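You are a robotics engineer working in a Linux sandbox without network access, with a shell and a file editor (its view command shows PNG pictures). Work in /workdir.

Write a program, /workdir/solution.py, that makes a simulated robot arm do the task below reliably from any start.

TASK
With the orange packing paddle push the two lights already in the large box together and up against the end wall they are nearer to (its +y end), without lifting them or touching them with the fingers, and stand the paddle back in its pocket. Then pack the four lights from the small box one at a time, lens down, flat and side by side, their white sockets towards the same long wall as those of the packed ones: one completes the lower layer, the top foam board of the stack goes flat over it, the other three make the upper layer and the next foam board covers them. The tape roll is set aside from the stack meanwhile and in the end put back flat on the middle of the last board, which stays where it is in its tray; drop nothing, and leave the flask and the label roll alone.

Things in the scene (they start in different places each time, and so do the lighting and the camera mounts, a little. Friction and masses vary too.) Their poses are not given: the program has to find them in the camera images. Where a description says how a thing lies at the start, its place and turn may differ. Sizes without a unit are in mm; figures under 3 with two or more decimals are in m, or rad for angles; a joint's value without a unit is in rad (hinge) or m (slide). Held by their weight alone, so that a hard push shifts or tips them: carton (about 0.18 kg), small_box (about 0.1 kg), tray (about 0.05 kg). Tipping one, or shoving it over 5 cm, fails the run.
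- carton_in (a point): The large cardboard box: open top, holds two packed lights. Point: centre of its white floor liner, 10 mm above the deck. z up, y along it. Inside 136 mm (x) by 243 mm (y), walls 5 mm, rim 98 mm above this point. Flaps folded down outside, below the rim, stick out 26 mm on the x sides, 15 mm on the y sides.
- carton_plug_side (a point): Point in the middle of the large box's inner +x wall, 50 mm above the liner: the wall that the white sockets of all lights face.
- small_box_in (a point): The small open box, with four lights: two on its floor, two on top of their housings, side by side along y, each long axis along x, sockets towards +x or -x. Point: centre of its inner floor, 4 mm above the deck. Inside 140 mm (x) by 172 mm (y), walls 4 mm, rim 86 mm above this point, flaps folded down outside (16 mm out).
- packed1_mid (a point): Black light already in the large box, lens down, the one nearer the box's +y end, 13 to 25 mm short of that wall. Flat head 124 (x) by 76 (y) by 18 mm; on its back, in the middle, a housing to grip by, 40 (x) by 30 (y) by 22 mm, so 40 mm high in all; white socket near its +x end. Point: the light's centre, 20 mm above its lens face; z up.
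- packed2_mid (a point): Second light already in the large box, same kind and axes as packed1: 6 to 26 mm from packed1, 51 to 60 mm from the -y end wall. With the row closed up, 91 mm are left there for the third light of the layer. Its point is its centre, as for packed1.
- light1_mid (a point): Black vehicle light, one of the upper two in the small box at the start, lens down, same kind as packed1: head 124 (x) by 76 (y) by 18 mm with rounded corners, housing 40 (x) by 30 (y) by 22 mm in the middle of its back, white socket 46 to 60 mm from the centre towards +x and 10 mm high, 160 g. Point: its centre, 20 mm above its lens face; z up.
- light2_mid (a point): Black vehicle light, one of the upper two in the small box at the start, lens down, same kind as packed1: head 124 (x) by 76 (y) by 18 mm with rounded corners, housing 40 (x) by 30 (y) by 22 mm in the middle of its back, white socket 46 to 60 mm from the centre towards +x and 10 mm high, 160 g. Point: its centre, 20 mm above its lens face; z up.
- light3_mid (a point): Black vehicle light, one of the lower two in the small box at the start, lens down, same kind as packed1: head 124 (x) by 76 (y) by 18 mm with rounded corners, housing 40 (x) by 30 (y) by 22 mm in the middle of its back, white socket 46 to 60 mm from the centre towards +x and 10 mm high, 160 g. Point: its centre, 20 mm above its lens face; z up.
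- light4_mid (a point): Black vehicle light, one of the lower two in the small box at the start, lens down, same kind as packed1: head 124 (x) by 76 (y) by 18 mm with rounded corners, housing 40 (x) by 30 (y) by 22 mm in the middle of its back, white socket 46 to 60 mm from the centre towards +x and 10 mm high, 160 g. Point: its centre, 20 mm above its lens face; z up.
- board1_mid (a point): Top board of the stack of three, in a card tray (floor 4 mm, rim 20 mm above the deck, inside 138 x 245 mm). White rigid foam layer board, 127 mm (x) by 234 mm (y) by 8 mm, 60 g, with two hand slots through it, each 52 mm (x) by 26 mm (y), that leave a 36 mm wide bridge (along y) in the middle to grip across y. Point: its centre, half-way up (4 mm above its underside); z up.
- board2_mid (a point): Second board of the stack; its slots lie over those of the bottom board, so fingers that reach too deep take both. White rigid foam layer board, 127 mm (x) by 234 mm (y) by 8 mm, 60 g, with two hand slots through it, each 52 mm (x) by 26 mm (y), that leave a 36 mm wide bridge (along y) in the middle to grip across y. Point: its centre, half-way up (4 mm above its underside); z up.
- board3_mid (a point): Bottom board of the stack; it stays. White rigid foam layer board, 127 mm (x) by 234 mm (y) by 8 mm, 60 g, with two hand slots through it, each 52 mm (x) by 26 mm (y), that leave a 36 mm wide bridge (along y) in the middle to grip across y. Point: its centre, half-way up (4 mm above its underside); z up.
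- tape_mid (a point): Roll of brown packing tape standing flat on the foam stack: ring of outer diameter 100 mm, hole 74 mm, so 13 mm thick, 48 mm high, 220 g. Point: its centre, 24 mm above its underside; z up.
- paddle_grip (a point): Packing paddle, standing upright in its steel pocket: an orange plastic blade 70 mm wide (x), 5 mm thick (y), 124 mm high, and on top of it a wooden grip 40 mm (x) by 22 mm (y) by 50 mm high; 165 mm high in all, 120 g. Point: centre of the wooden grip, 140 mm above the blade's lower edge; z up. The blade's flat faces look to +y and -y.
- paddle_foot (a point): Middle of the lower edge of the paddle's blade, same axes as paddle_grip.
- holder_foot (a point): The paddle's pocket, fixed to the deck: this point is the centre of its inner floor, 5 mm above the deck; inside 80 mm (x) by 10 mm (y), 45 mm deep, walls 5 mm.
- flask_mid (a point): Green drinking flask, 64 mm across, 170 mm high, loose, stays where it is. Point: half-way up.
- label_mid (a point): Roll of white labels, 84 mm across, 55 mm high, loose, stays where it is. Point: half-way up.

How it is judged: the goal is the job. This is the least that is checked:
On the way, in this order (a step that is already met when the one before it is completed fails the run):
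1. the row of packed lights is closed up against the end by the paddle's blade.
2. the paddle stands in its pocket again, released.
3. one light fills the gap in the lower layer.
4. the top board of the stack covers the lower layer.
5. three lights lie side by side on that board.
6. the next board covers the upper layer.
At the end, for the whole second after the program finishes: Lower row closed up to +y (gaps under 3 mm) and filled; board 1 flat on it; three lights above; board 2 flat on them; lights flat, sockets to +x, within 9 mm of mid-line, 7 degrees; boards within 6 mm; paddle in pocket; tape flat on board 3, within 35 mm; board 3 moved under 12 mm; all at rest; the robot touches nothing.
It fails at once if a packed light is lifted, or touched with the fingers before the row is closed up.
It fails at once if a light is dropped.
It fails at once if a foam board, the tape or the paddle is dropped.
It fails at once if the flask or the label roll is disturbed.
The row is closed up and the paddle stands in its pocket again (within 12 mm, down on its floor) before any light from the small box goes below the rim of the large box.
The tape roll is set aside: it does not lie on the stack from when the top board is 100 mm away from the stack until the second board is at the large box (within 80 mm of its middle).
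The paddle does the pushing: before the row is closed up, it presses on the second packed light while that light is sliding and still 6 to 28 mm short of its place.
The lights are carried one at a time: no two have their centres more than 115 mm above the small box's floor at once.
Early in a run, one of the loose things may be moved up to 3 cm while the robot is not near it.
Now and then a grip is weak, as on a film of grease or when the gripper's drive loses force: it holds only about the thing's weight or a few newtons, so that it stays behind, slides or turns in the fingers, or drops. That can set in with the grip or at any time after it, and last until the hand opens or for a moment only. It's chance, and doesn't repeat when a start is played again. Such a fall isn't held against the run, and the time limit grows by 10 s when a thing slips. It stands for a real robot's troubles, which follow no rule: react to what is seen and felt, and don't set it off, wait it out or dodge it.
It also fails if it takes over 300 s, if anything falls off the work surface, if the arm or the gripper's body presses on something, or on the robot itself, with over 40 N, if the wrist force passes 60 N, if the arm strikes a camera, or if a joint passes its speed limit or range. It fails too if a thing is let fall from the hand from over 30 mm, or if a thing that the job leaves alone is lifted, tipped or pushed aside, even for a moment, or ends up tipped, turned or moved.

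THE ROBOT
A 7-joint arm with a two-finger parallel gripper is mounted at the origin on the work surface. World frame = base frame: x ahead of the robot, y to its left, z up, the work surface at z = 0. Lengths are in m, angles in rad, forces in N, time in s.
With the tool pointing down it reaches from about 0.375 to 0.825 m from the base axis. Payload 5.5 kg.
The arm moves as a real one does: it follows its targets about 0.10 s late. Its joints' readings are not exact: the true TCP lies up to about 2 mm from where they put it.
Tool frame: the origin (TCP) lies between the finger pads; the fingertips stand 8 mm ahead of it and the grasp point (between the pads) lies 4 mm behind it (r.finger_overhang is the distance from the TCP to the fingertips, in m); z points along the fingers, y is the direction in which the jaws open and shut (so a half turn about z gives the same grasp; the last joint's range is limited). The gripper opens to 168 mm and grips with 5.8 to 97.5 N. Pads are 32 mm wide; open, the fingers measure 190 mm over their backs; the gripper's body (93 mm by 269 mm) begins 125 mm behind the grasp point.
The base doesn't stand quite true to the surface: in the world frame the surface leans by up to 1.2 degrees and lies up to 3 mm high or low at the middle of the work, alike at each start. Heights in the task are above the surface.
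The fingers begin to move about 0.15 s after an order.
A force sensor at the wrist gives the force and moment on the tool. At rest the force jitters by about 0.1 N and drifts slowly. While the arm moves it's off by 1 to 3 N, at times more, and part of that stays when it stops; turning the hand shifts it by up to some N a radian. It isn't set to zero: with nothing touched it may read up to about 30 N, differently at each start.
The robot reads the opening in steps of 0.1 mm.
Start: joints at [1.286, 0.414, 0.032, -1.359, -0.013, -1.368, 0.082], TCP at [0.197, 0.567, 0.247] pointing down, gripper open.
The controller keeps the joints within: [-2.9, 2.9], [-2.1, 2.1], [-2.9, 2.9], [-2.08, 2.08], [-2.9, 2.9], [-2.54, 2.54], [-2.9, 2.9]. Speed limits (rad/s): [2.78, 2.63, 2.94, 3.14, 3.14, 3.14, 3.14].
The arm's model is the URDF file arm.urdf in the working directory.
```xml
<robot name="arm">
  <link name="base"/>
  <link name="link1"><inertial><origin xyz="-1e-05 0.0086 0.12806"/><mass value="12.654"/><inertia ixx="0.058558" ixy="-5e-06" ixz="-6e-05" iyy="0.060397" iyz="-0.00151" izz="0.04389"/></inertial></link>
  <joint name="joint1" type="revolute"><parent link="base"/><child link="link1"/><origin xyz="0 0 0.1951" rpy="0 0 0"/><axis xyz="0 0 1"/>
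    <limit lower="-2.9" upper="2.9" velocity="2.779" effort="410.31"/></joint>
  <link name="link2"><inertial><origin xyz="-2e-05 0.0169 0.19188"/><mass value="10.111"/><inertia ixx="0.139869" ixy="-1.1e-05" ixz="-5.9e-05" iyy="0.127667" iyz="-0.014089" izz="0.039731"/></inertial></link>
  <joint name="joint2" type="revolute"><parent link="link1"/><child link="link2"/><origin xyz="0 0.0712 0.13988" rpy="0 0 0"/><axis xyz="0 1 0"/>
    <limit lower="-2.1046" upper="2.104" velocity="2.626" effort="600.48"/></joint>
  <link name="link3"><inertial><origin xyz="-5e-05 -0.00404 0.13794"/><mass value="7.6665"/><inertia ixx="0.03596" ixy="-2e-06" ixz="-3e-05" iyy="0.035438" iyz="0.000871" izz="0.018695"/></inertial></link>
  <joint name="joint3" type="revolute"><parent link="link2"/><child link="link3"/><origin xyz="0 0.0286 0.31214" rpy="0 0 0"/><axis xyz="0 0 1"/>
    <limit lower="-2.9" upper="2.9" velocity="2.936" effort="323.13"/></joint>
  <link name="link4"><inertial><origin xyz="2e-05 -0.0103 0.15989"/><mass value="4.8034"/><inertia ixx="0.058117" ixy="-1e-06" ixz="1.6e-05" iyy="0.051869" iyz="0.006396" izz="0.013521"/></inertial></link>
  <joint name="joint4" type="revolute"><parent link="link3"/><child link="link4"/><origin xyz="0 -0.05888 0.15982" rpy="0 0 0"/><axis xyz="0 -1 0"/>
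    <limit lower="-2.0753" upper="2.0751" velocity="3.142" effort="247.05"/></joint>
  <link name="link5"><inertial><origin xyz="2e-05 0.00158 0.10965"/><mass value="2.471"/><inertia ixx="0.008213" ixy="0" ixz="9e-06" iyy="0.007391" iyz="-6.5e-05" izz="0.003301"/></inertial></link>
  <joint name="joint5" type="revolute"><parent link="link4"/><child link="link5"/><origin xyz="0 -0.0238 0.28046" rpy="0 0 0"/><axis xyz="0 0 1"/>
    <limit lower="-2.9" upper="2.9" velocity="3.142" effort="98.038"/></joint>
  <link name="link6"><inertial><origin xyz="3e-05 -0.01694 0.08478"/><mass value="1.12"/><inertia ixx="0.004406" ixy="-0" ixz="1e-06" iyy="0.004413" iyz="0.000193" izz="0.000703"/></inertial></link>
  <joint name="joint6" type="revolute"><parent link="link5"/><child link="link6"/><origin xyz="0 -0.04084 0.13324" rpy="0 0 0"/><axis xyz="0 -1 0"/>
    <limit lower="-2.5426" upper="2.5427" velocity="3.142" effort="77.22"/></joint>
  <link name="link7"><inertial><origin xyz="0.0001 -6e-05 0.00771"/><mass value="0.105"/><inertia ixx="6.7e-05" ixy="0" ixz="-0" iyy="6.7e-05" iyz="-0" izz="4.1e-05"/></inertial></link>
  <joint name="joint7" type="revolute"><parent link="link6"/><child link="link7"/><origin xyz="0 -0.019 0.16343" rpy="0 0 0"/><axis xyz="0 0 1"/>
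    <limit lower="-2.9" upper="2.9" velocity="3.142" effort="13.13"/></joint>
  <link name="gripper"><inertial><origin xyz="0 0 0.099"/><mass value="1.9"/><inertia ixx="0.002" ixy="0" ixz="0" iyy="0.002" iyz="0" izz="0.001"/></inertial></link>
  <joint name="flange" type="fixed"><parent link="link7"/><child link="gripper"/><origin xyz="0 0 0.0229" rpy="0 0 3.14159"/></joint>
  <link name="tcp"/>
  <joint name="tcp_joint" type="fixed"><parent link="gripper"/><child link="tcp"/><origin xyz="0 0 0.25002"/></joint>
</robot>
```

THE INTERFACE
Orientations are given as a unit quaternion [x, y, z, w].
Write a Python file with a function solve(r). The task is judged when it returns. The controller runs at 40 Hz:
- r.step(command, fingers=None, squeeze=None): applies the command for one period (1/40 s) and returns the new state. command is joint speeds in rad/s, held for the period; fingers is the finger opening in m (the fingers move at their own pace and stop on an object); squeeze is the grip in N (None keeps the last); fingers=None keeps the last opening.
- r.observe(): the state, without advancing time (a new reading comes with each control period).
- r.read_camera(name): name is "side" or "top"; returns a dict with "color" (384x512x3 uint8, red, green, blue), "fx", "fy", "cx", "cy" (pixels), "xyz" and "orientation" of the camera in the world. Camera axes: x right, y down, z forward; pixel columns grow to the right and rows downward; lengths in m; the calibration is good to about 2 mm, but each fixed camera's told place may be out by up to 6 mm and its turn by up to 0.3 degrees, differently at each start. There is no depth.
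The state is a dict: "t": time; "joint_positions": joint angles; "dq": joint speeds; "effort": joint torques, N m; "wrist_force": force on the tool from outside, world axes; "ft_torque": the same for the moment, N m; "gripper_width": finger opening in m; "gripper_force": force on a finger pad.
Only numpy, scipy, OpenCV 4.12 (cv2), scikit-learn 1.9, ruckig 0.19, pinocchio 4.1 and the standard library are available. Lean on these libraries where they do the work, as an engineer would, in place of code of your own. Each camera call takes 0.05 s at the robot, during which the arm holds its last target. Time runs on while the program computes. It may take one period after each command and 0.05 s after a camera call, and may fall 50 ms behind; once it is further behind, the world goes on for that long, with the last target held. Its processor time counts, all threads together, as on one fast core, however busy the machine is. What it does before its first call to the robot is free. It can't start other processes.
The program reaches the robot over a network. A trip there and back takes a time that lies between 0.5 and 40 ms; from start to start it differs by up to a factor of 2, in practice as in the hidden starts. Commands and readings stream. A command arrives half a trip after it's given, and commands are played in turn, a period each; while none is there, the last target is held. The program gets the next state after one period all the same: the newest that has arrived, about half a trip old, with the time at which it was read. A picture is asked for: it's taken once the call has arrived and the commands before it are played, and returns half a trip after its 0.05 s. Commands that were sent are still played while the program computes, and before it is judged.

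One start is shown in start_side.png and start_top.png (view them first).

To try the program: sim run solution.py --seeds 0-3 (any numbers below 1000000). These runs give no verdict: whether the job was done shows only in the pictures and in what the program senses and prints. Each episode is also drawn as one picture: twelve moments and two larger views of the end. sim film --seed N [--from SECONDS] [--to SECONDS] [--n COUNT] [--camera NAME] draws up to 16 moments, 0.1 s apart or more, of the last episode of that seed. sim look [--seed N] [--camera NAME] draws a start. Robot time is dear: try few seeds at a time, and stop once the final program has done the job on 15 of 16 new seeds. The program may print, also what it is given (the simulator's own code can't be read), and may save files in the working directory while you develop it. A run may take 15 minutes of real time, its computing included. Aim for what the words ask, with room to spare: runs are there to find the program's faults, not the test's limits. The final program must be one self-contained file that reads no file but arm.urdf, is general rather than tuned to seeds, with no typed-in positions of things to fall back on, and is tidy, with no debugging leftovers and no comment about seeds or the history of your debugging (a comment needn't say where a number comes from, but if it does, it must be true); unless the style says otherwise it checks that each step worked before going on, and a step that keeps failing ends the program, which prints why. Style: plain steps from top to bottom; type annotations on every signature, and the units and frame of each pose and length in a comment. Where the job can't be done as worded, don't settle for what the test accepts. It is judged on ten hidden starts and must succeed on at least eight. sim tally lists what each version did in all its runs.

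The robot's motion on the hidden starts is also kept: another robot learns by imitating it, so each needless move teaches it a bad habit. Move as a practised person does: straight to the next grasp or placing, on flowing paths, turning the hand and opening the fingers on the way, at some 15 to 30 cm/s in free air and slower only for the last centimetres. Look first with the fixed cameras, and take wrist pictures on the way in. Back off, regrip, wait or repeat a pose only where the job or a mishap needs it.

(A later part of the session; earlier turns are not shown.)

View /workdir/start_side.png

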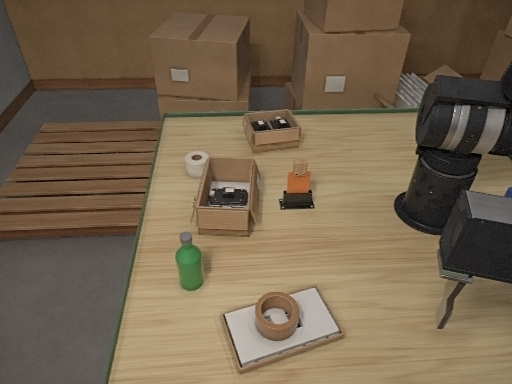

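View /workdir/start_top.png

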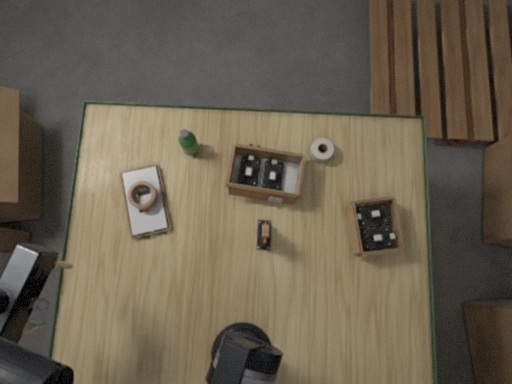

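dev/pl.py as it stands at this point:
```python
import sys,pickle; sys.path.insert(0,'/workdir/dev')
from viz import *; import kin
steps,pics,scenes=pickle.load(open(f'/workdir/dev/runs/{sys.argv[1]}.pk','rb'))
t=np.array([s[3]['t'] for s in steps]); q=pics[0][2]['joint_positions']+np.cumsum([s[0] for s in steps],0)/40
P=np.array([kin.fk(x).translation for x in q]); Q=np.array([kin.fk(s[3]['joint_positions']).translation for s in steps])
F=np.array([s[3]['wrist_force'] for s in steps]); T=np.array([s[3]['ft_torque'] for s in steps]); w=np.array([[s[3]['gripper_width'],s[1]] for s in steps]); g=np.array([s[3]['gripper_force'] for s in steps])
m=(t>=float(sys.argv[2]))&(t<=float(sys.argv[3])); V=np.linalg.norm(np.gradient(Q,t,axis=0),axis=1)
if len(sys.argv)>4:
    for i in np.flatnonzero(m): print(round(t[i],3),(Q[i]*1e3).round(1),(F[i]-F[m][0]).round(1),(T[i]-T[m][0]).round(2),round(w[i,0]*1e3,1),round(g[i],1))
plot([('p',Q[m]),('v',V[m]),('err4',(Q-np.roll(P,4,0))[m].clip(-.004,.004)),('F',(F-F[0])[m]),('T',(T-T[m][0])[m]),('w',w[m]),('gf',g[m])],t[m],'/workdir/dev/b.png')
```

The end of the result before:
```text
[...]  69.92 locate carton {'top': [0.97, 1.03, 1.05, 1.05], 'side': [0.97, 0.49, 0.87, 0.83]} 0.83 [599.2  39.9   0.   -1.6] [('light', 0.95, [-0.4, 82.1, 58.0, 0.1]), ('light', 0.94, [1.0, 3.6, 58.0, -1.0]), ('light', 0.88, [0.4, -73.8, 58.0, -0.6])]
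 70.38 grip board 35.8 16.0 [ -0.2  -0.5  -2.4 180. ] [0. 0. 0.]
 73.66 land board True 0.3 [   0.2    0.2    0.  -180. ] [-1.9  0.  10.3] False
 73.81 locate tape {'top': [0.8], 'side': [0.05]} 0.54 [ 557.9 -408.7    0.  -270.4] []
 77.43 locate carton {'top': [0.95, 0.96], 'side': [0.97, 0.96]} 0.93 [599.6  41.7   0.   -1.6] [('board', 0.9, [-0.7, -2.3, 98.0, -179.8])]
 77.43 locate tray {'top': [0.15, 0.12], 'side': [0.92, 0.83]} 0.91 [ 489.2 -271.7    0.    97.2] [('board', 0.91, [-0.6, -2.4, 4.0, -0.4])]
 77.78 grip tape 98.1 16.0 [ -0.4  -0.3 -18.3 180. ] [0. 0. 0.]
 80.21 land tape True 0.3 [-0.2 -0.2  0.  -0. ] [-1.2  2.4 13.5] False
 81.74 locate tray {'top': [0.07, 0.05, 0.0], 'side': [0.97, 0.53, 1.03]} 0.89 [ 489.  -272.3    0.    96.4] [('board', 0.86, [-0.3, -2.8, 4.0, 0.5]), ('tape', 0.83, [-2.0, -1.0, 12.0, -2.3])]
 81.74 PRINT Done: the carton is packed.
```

```bash
cd /workdir; export OMP_NUM_THREADS=1; python3 dev/pl.py 30027 28.1 28.8 p; echo; python3 dev/pl.py 30027 79.5 80.4 p; echo;  python3 dev/pl.py 26430 73.6 74.2 p; python3 dev/pl.py 30027 26 28.8
```

View /workdir/dev/b.png

```text
28.108 [ 560.8 -410.6   39.2] [0. 0. 0.] [0. 0. 0.] 98.1 16.0
28.133 [ 561.  -410.7   38.8] [-0.1 -0.1  0.1] [ 0.   -0.   -0.01] 98.1 16.0
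28.158 [ 561.1 -410.8   38.4] [ 0.2 -0.5  0.4] [ 0.01  0.   -0.01] 98.1 16.0
28.183 [ 561.1 -410.8   37.9] [ 0.7 -0.2  0.2] [ 0.01 -0.01 -0.01] 98.1 16.0
28.208 [ 561.2 -410.8   37.4] [ 0.8 -0.4  0.2] [ 0.01  0.   -0.02] 98.1 16.0
28.233 [ 561.1 -410.8   36.7] [-0.  -0.4 -0.6] [ 0.02  0.01 -0.01] 98.1 16.0
28.258 [ 561.1 -410.8   36.1] [ 0.4  0.3 -0.3] [ 0.02  0.01 -0.02] 98.1 16.0
28.283 [ 561.  -410.7   35.4] [ 0.4 -0.5 -0.2] [ 0.02  0.   -0.03] 98.1 16.0
28.308 [ 561.  -410.7   34.6] [ 1.1 -0.3  0.2] [ 0.03  0.01 -0.02] 98.1 16.0
28.333 [ 560.9 -410.6   33.9] [ 1.3 -0.3 -0.1] [ 0.03  0.01 -0.03] 98.1 16.0
28.358 [ 560.9 -410.6   33.1] [ 0.8 -0.8 -0.1] [ 0.02  0.   -0.02] 98.1 16.0
28.383 [ 560.8 -410.5   32.4] [ 0.6 -0.9 -0.3] [ 0.01 -0.01 -0.  ] 98.1 16.0
28.408 [ 560.7 -410.5   31.7] [ 0.5 -0.3 -0.2] [ 0.01 -0.   -0.02] 98.1 16.0
28.433 [ 560.7 -410.6   31. ] [ 2.  -1.6 13.3] [-0.21  0.09  0.02] 98.1 16.0
28.458 [ 560.8 -410.7   30.7] [-0.2  3.8 32.6] [ 1.08  0.37 -0.06] 98.1 16.0
28.483 [ 560.8 -410.7   30.5] [ 4.8  2.8 31.6] [ 0.92 -1.31 -0.02] 98.1 16.0
28.508 [ 560.8 -410.7   30.5] [ 3.8  4.  25.4] [ 1.16 -1.01 -0.01] 98.1 16.0
28.533 [ 560.8 -410.7   30.6] [ 0.7  5.1 20.5] [ 1.51 -0.26 -0.  ] 98.1 16.0
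28.558 [ 560.8 -410.7   30.6] [-0.1  5.9 19.5] [ 1.69 -0.05  0.  ] 98.1 16.0
28.583 [ 560.8 -410.7   30.6] [-0.   5.7 19.1] [ 1.68 -0.04  0.  ] 98.1 16.0
28.608 [ 560.8 -410.7   30.6] [-0.2  5.7 18.9] [ 1.66 -0.04  0.  ] 98.1 16.0
28.633 [ 560.8 -410.7   30.6] [ 0.1  5.7 19.3] [ 1.68 -0.04  0.  ] 98.1 16.0
28.658 [ 560.8 -410.7   30.6] [-0.1  5.9 19. ] [ 1.68 -0.05  0.  ] 98.1 16.0
28.683 [ 560.8 -410.7   30.6] [-0.   5.7 19.2] [ 1.67 -0.04  0.  ] 98.1 16.0
28.708 [ 560.8 -410.7   30.6] [-0.2  5.9 19. ] [ 1.67 -0.05  0.  ] 98.1 16.0
28.733 [ 560.8 -410.7   30.6] [-0.1  5.6 19. ] [ 1.67 -0.04  0.  ] 98.1 16.0
28.758 [ 560.8 -410.7   30.6] [ 0.   5.7 19.2] [ 1.67 -0.04  0.01] 98.1 16.0
28.783 [ 560.8 -410.7   30.6] [ 0.1  5.7 19.3] [ 1.67 -0.04  0.01] 98.1 16.0

79.508 [ 489.5 -271.4   54.7] [0. 0. 0.] [0. 0. 0.] 98.1 16.0
79.533 [ 489.3 -271.3   53.4] [0.2 0.8 0.8] [ 0.02  0.01 -0.01] 98.1 16.0
79.558 [ 489.3 -271.3   52.4] [0.2 0.4 1.1] [ 0.01 -0.01 -0.  ] 98.1 16.0
79.583 [ 489.4 -271.3   51.7] [0.3 0.7 1.6] [-0.   -0.02 -0.01] 98.1 16.0
79.608 [ 489.6 -271.4   51.2] [0.1 0.6 1.6] [-0.   -0.02 -0.01] 98.1 16.0
79.633 [ 489.9 -271.5   50.9] [0.1 0.6 2. ] [-0.01 -0.03  0.  ] 98.1 16.0
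79.658 [ 490.1 -271.6   50.6] [-0.3  0.5  2.2] [-0.01 -0.04  0.  ] 98.1 16.0
79.683 [ 490.4 -271.7   50.3] [0.2 0.8 2.2] [-0.02 -0.04 -0.01] 98.1 16.0
79.708 [ 490.5 -271.7   50. ] [-0.1  0.7  2.4] [-0.01 -0.05 -0.01] 98.1 16.0
79.733 [ 490.7 -271.8   49.7] [0.5 0.6 2.5] [-0.01 -0.04 -0.01] 98.1 16.0
79.758 [ 490.8 -271.8   49.2] [0.8 1.  2.3] [ 0.   -0.04 -0.01] 98.1 16.0
79.783 [ 490.8 -271.8   48.7] [0.3 1.1 2.1] [-0.   -0.04 -0.01] 98.1 16.0
79.808 [ 490.8 -271.8   48.2] [-0.   0.9  2.7] [ 0.03 -0.03 -0.01] 98.1 16.0
79.833 [ 490.7 -271.9   47.5] [ 0.2 -0.   2.5] [-0.   -0.02 -0.  ] 98.1 16.0
79.858 [ 490.7 -271.9   46.9] [0.4 0.7 2.1] [ 0.   -0.02 -0.  ] 98.1 16.0
79.883 [ 490.6 -272.    46.2] [0.2 0.4 1.6] [ 0.   -0.02 -0.01] 98.1 16.0
79.908 [ 490.5 -271.9   45.5] [0.6 0.7 1.9] [ 0.01 -0.03 -0.02] 98.1 16.0
79.933 [ 490.4 -271.9   44.8] [0.4 0.8 2.2] [ 0.01 -0.04 -0.02] 98.1 16.0
79.958 [ 490.3 -271.9   44. ] [0.6 0.3 2.1] [-0.   -0.03 -0.01] 98.1 16.0
79.983 [ 490.2 -271.9   43.3] [0.6 1.  1.9] [ 0.   -0.04 -0.01] 98.1 16.0
80.008 [ 490.1 -271.9   42.7] [0.8 0.4 1.7] [-0.   -0.03 -0.01] 98.1 16.0
80.033 [ 490.  -271.9   42.1] [0.8 0.4 1.5] [-0.01 -0.05 -0.01] 98.1 16.0
80.058 [ 489.9 -271.8   41.6] [0.7 0.9 1.5] [ 0.01 -0.03 -0.02] 98.1 16.0
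80.083 [ 489.8 -271.8   41.2] [1.  0.5 2. ] [ 0.01 -0.03 -0.02] 98.1 16.0
80.108 [ 489.8 -271.8   41. ] [0.7 0.2 1.6] [ 0.01 -0.03 -0.02] 98.1 16.0
80.133 [ 489.8 -271.9   40.8] [0.6 0.5 1.7] [ 0.01 -0.03 -0.02] 98.1 16.0
80.158 [ 489.8 -271.9   40.6] [0.5 0.5 1.8] [ 0.01 -0.03 -0.02] 98.1 16.0
80.183 [ 489.8 -271.9   40.5] [-0.8  2.5 10.6] [ 0.46  0.35 -0.03] 98.1 16.0
80.208 [ 489.9 -271.9   40.5] [-0.6  3.1 15.6] [ 0.67  0.27 -0.03] 98.1 16.0
80.233 [ 489.9 -271.9   40.5] [-0.6  3.2 14.7] [ 0.67  0.26 -0.03] 98.1 16.0
80.258 [ 489.9 -271.9   40.5] [-0.5  3.3 14.6] [ 0.66  0.25 -0.02] 98.1 16.0
80.283 [ 489.9 -271.9   40.5] [-0.6  3.1 14.8] [ 0.68  0.25 -0.03] 98.1 16.0
80.308 [ 489.8 -272.    40.5] [-0.5  3.1 14.6] [ 0.67  0.25 -0.03] 98.1 16.0
80.333 [ 489.9 -271.9   40.5] [-0.5  3.5 14.6] [ 0.68  0.25 -0.02] 98.1 16.0
80.358 [ 489.8 -271.9   40.5] [-0.6  3.3 14.8] [ 0.67  0.25 -0.02] 98.1 16.0

73.617 [539.2 354.1  48.9] [0. 0. 0.] [0. 0. 0.] 98.1 16.0
73.642 [539.3 354.2  48.5] [-0.3 -0.2  0.3] [-0.  0.  0.] 98.1 16.0
73.667 [539.4 354.2  48.1] [-0.6 -0.3 -0.2] [-0.01  0.01  0.  ] 98.1 16.0
73.692 [539.4 354.3  47.6] [-0.7 -0.6 -0.3] [-0.02  0.01 -0.  ] 98.1 16.0
73.717 [539.4 354.2  47. ] [-0.2 -0.1 -0.4] [-0.01  0.02  0.  ] 98.1 16.0
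73.742 [539.4 354.3  46.4] [-0.6  0.4  0.1] [-0.01  0.02 -0.  ] 98.1 16.0
73.767 [539.3 354.2  45.7] [-0.2 -0.2  0.4] [-0.02  0.03  0.01] 98.1 16.0
73.792 [539.2 354.2  45. ] [ 0.  -0.5  0.4] [-0.03  0.02  0.01] 98.1 16.0
73.817 [539.1 354.2  44.3] [-0.7 -0.7 -0.4] [-0.02  0.03  0.  ] 98.1 16.0
73.842 [539.1 354.1  43.6] [-0.6 -0.3 -0.6] [-0.02  0.03  0.  ] 98.1 16.0
73.867 [539.  354.1  42.8] [-0.8 -0.3 -0.6] [-0.02  0.01  0.  ] 98.1 16.0
73.892 [538.9 354.   42.1] [-1.1  1.3  8.1] [ 0.21  0.32 -0.03] 98.1 16.0
73.917 [539.  354.1  41.8] [-4.1 -0.2 33.9] [-0.08  1.27  0.06] 98.1 16.0
73.942 [539.  354.1  41.5] [-2.9 -0.6 33.6] [-0.11  0.89  0.01] 98.1 16.0
73.967 [539.  354.1  41.5] [-2.4 -0.9 32.3] [-0.05  0.78  0.01] 98.1 16.0
73.992 [539.  354.1  41.5] [-2.3 -0.5 32.4] [-0.03  0.78  0.  ] 98.1 16.0
74.017 [539.  354.1  41.5] [-2.3 -0.5 32.3] [-0.06  0.76  0.01] 98.1 16.0
74.042 [539.  354.1  41.5] [-2.9 -1.2 30.1] [-0.25  0.97  0.01] 98.1 16.0
74.067 [539.  354.1  41.5] [-3.9 -1.9 29.2] [-0.41  1.19  0.01] 98.1 16.0
74.092 [539.  354.1  41.5] [-3.9 -1.9 29. ] [-0.42  1.19  0.02] 98.1 16.0
74.117 [539.  354.1  41.5] [-3.8 -2.  28.8] [-0.42  1.18  0.01] 98.1 16.0
74.142 [539.  354.1  41.5] [-3.5 -1.8 28.7] [-0.42  1.19  0.02] 98.1 16.0
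74.167 [539.  354.1  41.5] [-3.7 -2.1 29.1] [-0.42  1.19  0.02] 98.1 16.0
74.192 [539.  354.1  41.5] [-3.9 -1.9 29. ] [-0.41  1.2   0.02] 98.1 16.0
```

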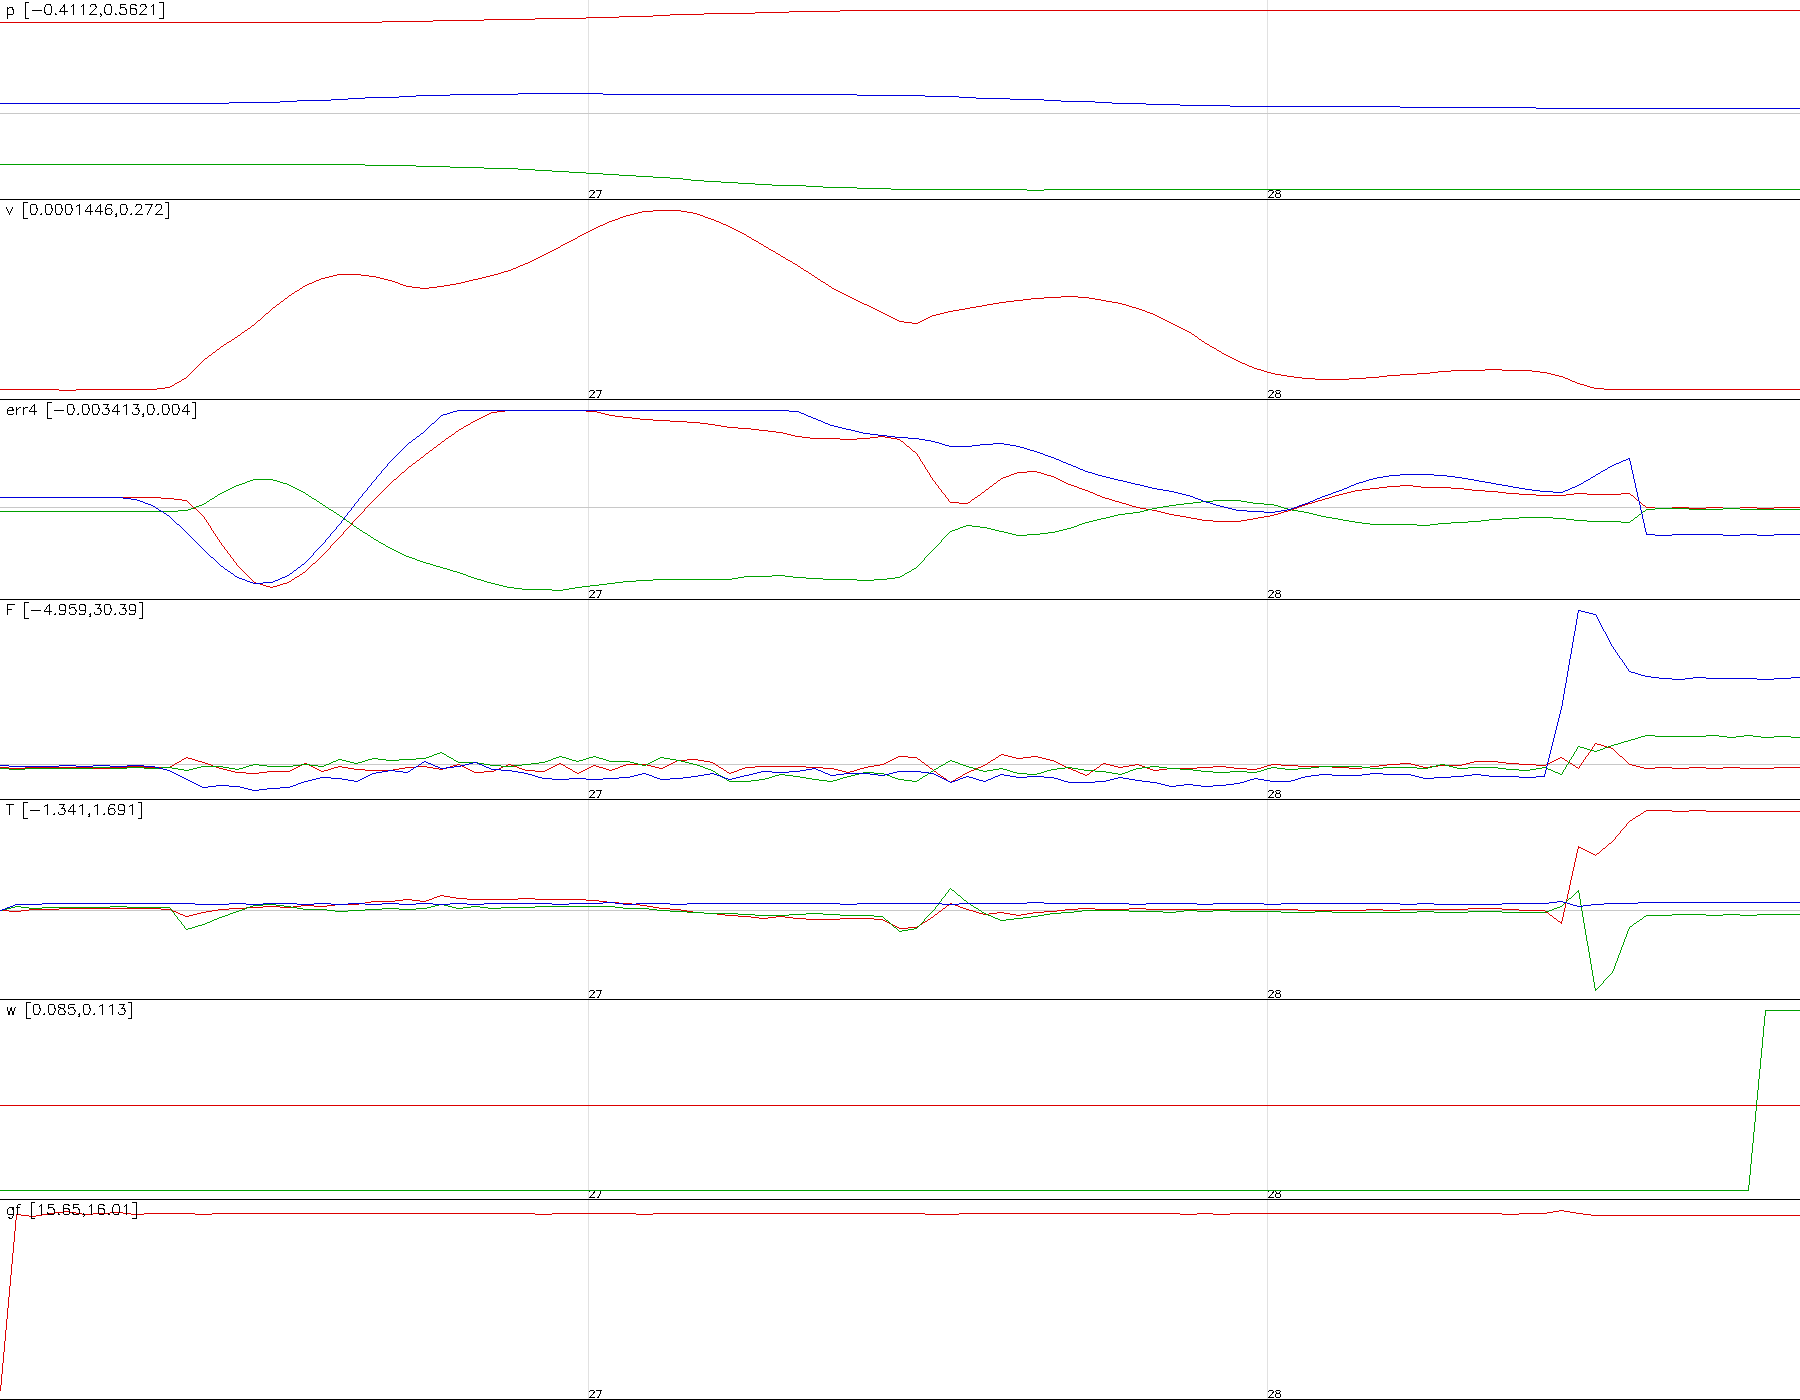

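```bash
cd /workdir; export OMP_NUM_THREADS=1; cat dev/replay.py; cat dev/t7.py | head -40; cat > dev/c1.py <<'E'
import sys,pickle,glob; sys.path.insert(0,'/workdir/dev')
import numpy as np,cv2
rows=[]
for f in sorted(glob.glob('/workdir/dev/p2/*.pk')):
    log,pics=pickle.load(open(f,'rb'))
    a,b=pics[0]['top']['color'],pics[-1]['top']['color']
    rows.append(np.clip(128+3*(b.astype(int)-a),0,255).astype(np.uint8)[90:270,80:450])
for k in (28773,26430,27308,30027):
    steps,pics,sc=pickle.load(open(f'/workdir/dev/runs/{k}.pk','rb'))
    t=[p[1]['color'] for p in pics if p[0]=='top']
    rows.append(np.clip(128+3*(t[-1].astype(int)-t[0]),0,255).astype(np.uint8)[90:270,80:450])
im=np.vstack([np.hstack(rows[i:i+3]) for i in (0,3,6)])
cv2.imwrite('/workdir/dev/a.png',cv2.resize(im[...,::-1],None,fx=1.7,fy=1.7))
E
python3 dev/c1.py
```

View /workdir/dev/a.png

```text
from t7 import *
import glob
SH={'carton':S.CARTON,'packed light':S.LIGHT,'light':S.LIGHT,'small box':S.SMALL_BOX,'tray':S.TRAY,'board':S.BOARD,'tape':S.TAPE,'pocket':S.POCKET,'paddle':S.PADDLE,'flask':S.FLASK,'label roll':S.LABEL_ROLL}
class RP:
    finger_overhang=.008
    def __init__(s,pics): s.pics=pics; s.i=0
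    def observe(s): return s.pics[s.i][2]
    def read_camera(s,n): return s.pics[s.i+(n=='side')][1]
def load(key):
    steps,pics,scenes=pickle.load(open(f'/workdir/dev/runs/{key}.pk','rb')); r=RP(pics); sc=S.Scene(S.Arm(r)); return steps,pics,scenes,r,sc
def goto(sc,r,snap):
    i,err,things=snap; r.i=i; sc.arm.state=r.observe(); sc.arm.opening=sc.arm.state['gripper_width']; sc.errors=dict(err)
    sc.things=[S.Thing(n,SH[n],p.copy()) for n,p,h,_ in things]; by={t.name:t for t in sc.things}; sc.held=None
    for t,(n,p,h,held) in zip(sc.things,things): t.holder=by.get(h)
    sc.look(); return by
import os,pickle,time,sys; os.chdir('/workdir'); sys.path.insert(0,'/workdir/dev')
import sol_dev as S, numpy as np, cv2; np.set_printoptions(suppress=True,legacy="1.25")
cv2.setNumThreads(1)
class Fake:
    finger_overhang=.008
    def __init__(s,d): s.d=d
    def observe(s): return s.d['state']
    def read_camera(s,n): return s.d[n][0]
def overlay(sc,name,k=3):
    v=sc.views[name]; dr=S.draw(v.camera,sc.standing(),(0,0,512,384),k); im=cv2.resize((np.clip(v.image*(.6+.4*v.clear[...,None])/1.6,0,1)**.8*255).astype('u1')[...,::-1],None,fx=k,fy=k,interpolation=cv2.INTER_CUBIC)
    p=dr.part[dr.faces]; e=np.zeros(p.shape,bool); e[:-1]|=p[:-1]!=p[1:]; e[:,:-1]|=p[:,:-1]!=p[:,1:]; im[e]=im[e]//2+np.array((0,0,127),'u1'); return im
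if __name__=='__main__':
  import glob; ims=[]
  for f in (sys.argv[1:] or sorted(glob.glob('dev/cap/*.pk'))):
    L=[]; S.LOG=lambda *a:L.append(a)
    sc=S.Scene(S.Arm(Fake(pickle.load(open(f,'rb'))))); t=time.process_time()
    try: k=S.survey(sc)
    except S.Failure as e: print('FAIL',e); k=None
    print(f[8:],round(time.process_time()-t,2),*[a[1] for a in L if a[0] in('spots','boxes')],[float(a[2]) for a in L if a[0]=='expect'][0:],[(a[1],a[2].tolist(),a[4],a[5]) for a in L if a[0]=="hand"])
    if len(sys.argv)>1:
        for a in L: print(*a)
    if k:
        L.clear(); [sc.refresh(t) for t in (k.carton,k.small_box,k.tray,k.pocket)]
        print('    ',*[a[1][:3]+str(a[3].tolist()).replace(' ','') for a in L if a[0]=="  pair"], [a for a in L if a[0]=="JUMP"], round(k.tape.match,2), round(k.boards[0].match,2))
    ims.append(overlay(sc,'top',2)[180:640,140:940])
  if len(ims)>=24: cv2.imwrite('dev/a.png',cv2.resize(np.vstack([np.hstack(ims[i*4:i*4+4]) for i in range(6)]),None,fx=.62,fy=.62,interpolation=cv2.INTER_AREA))
```

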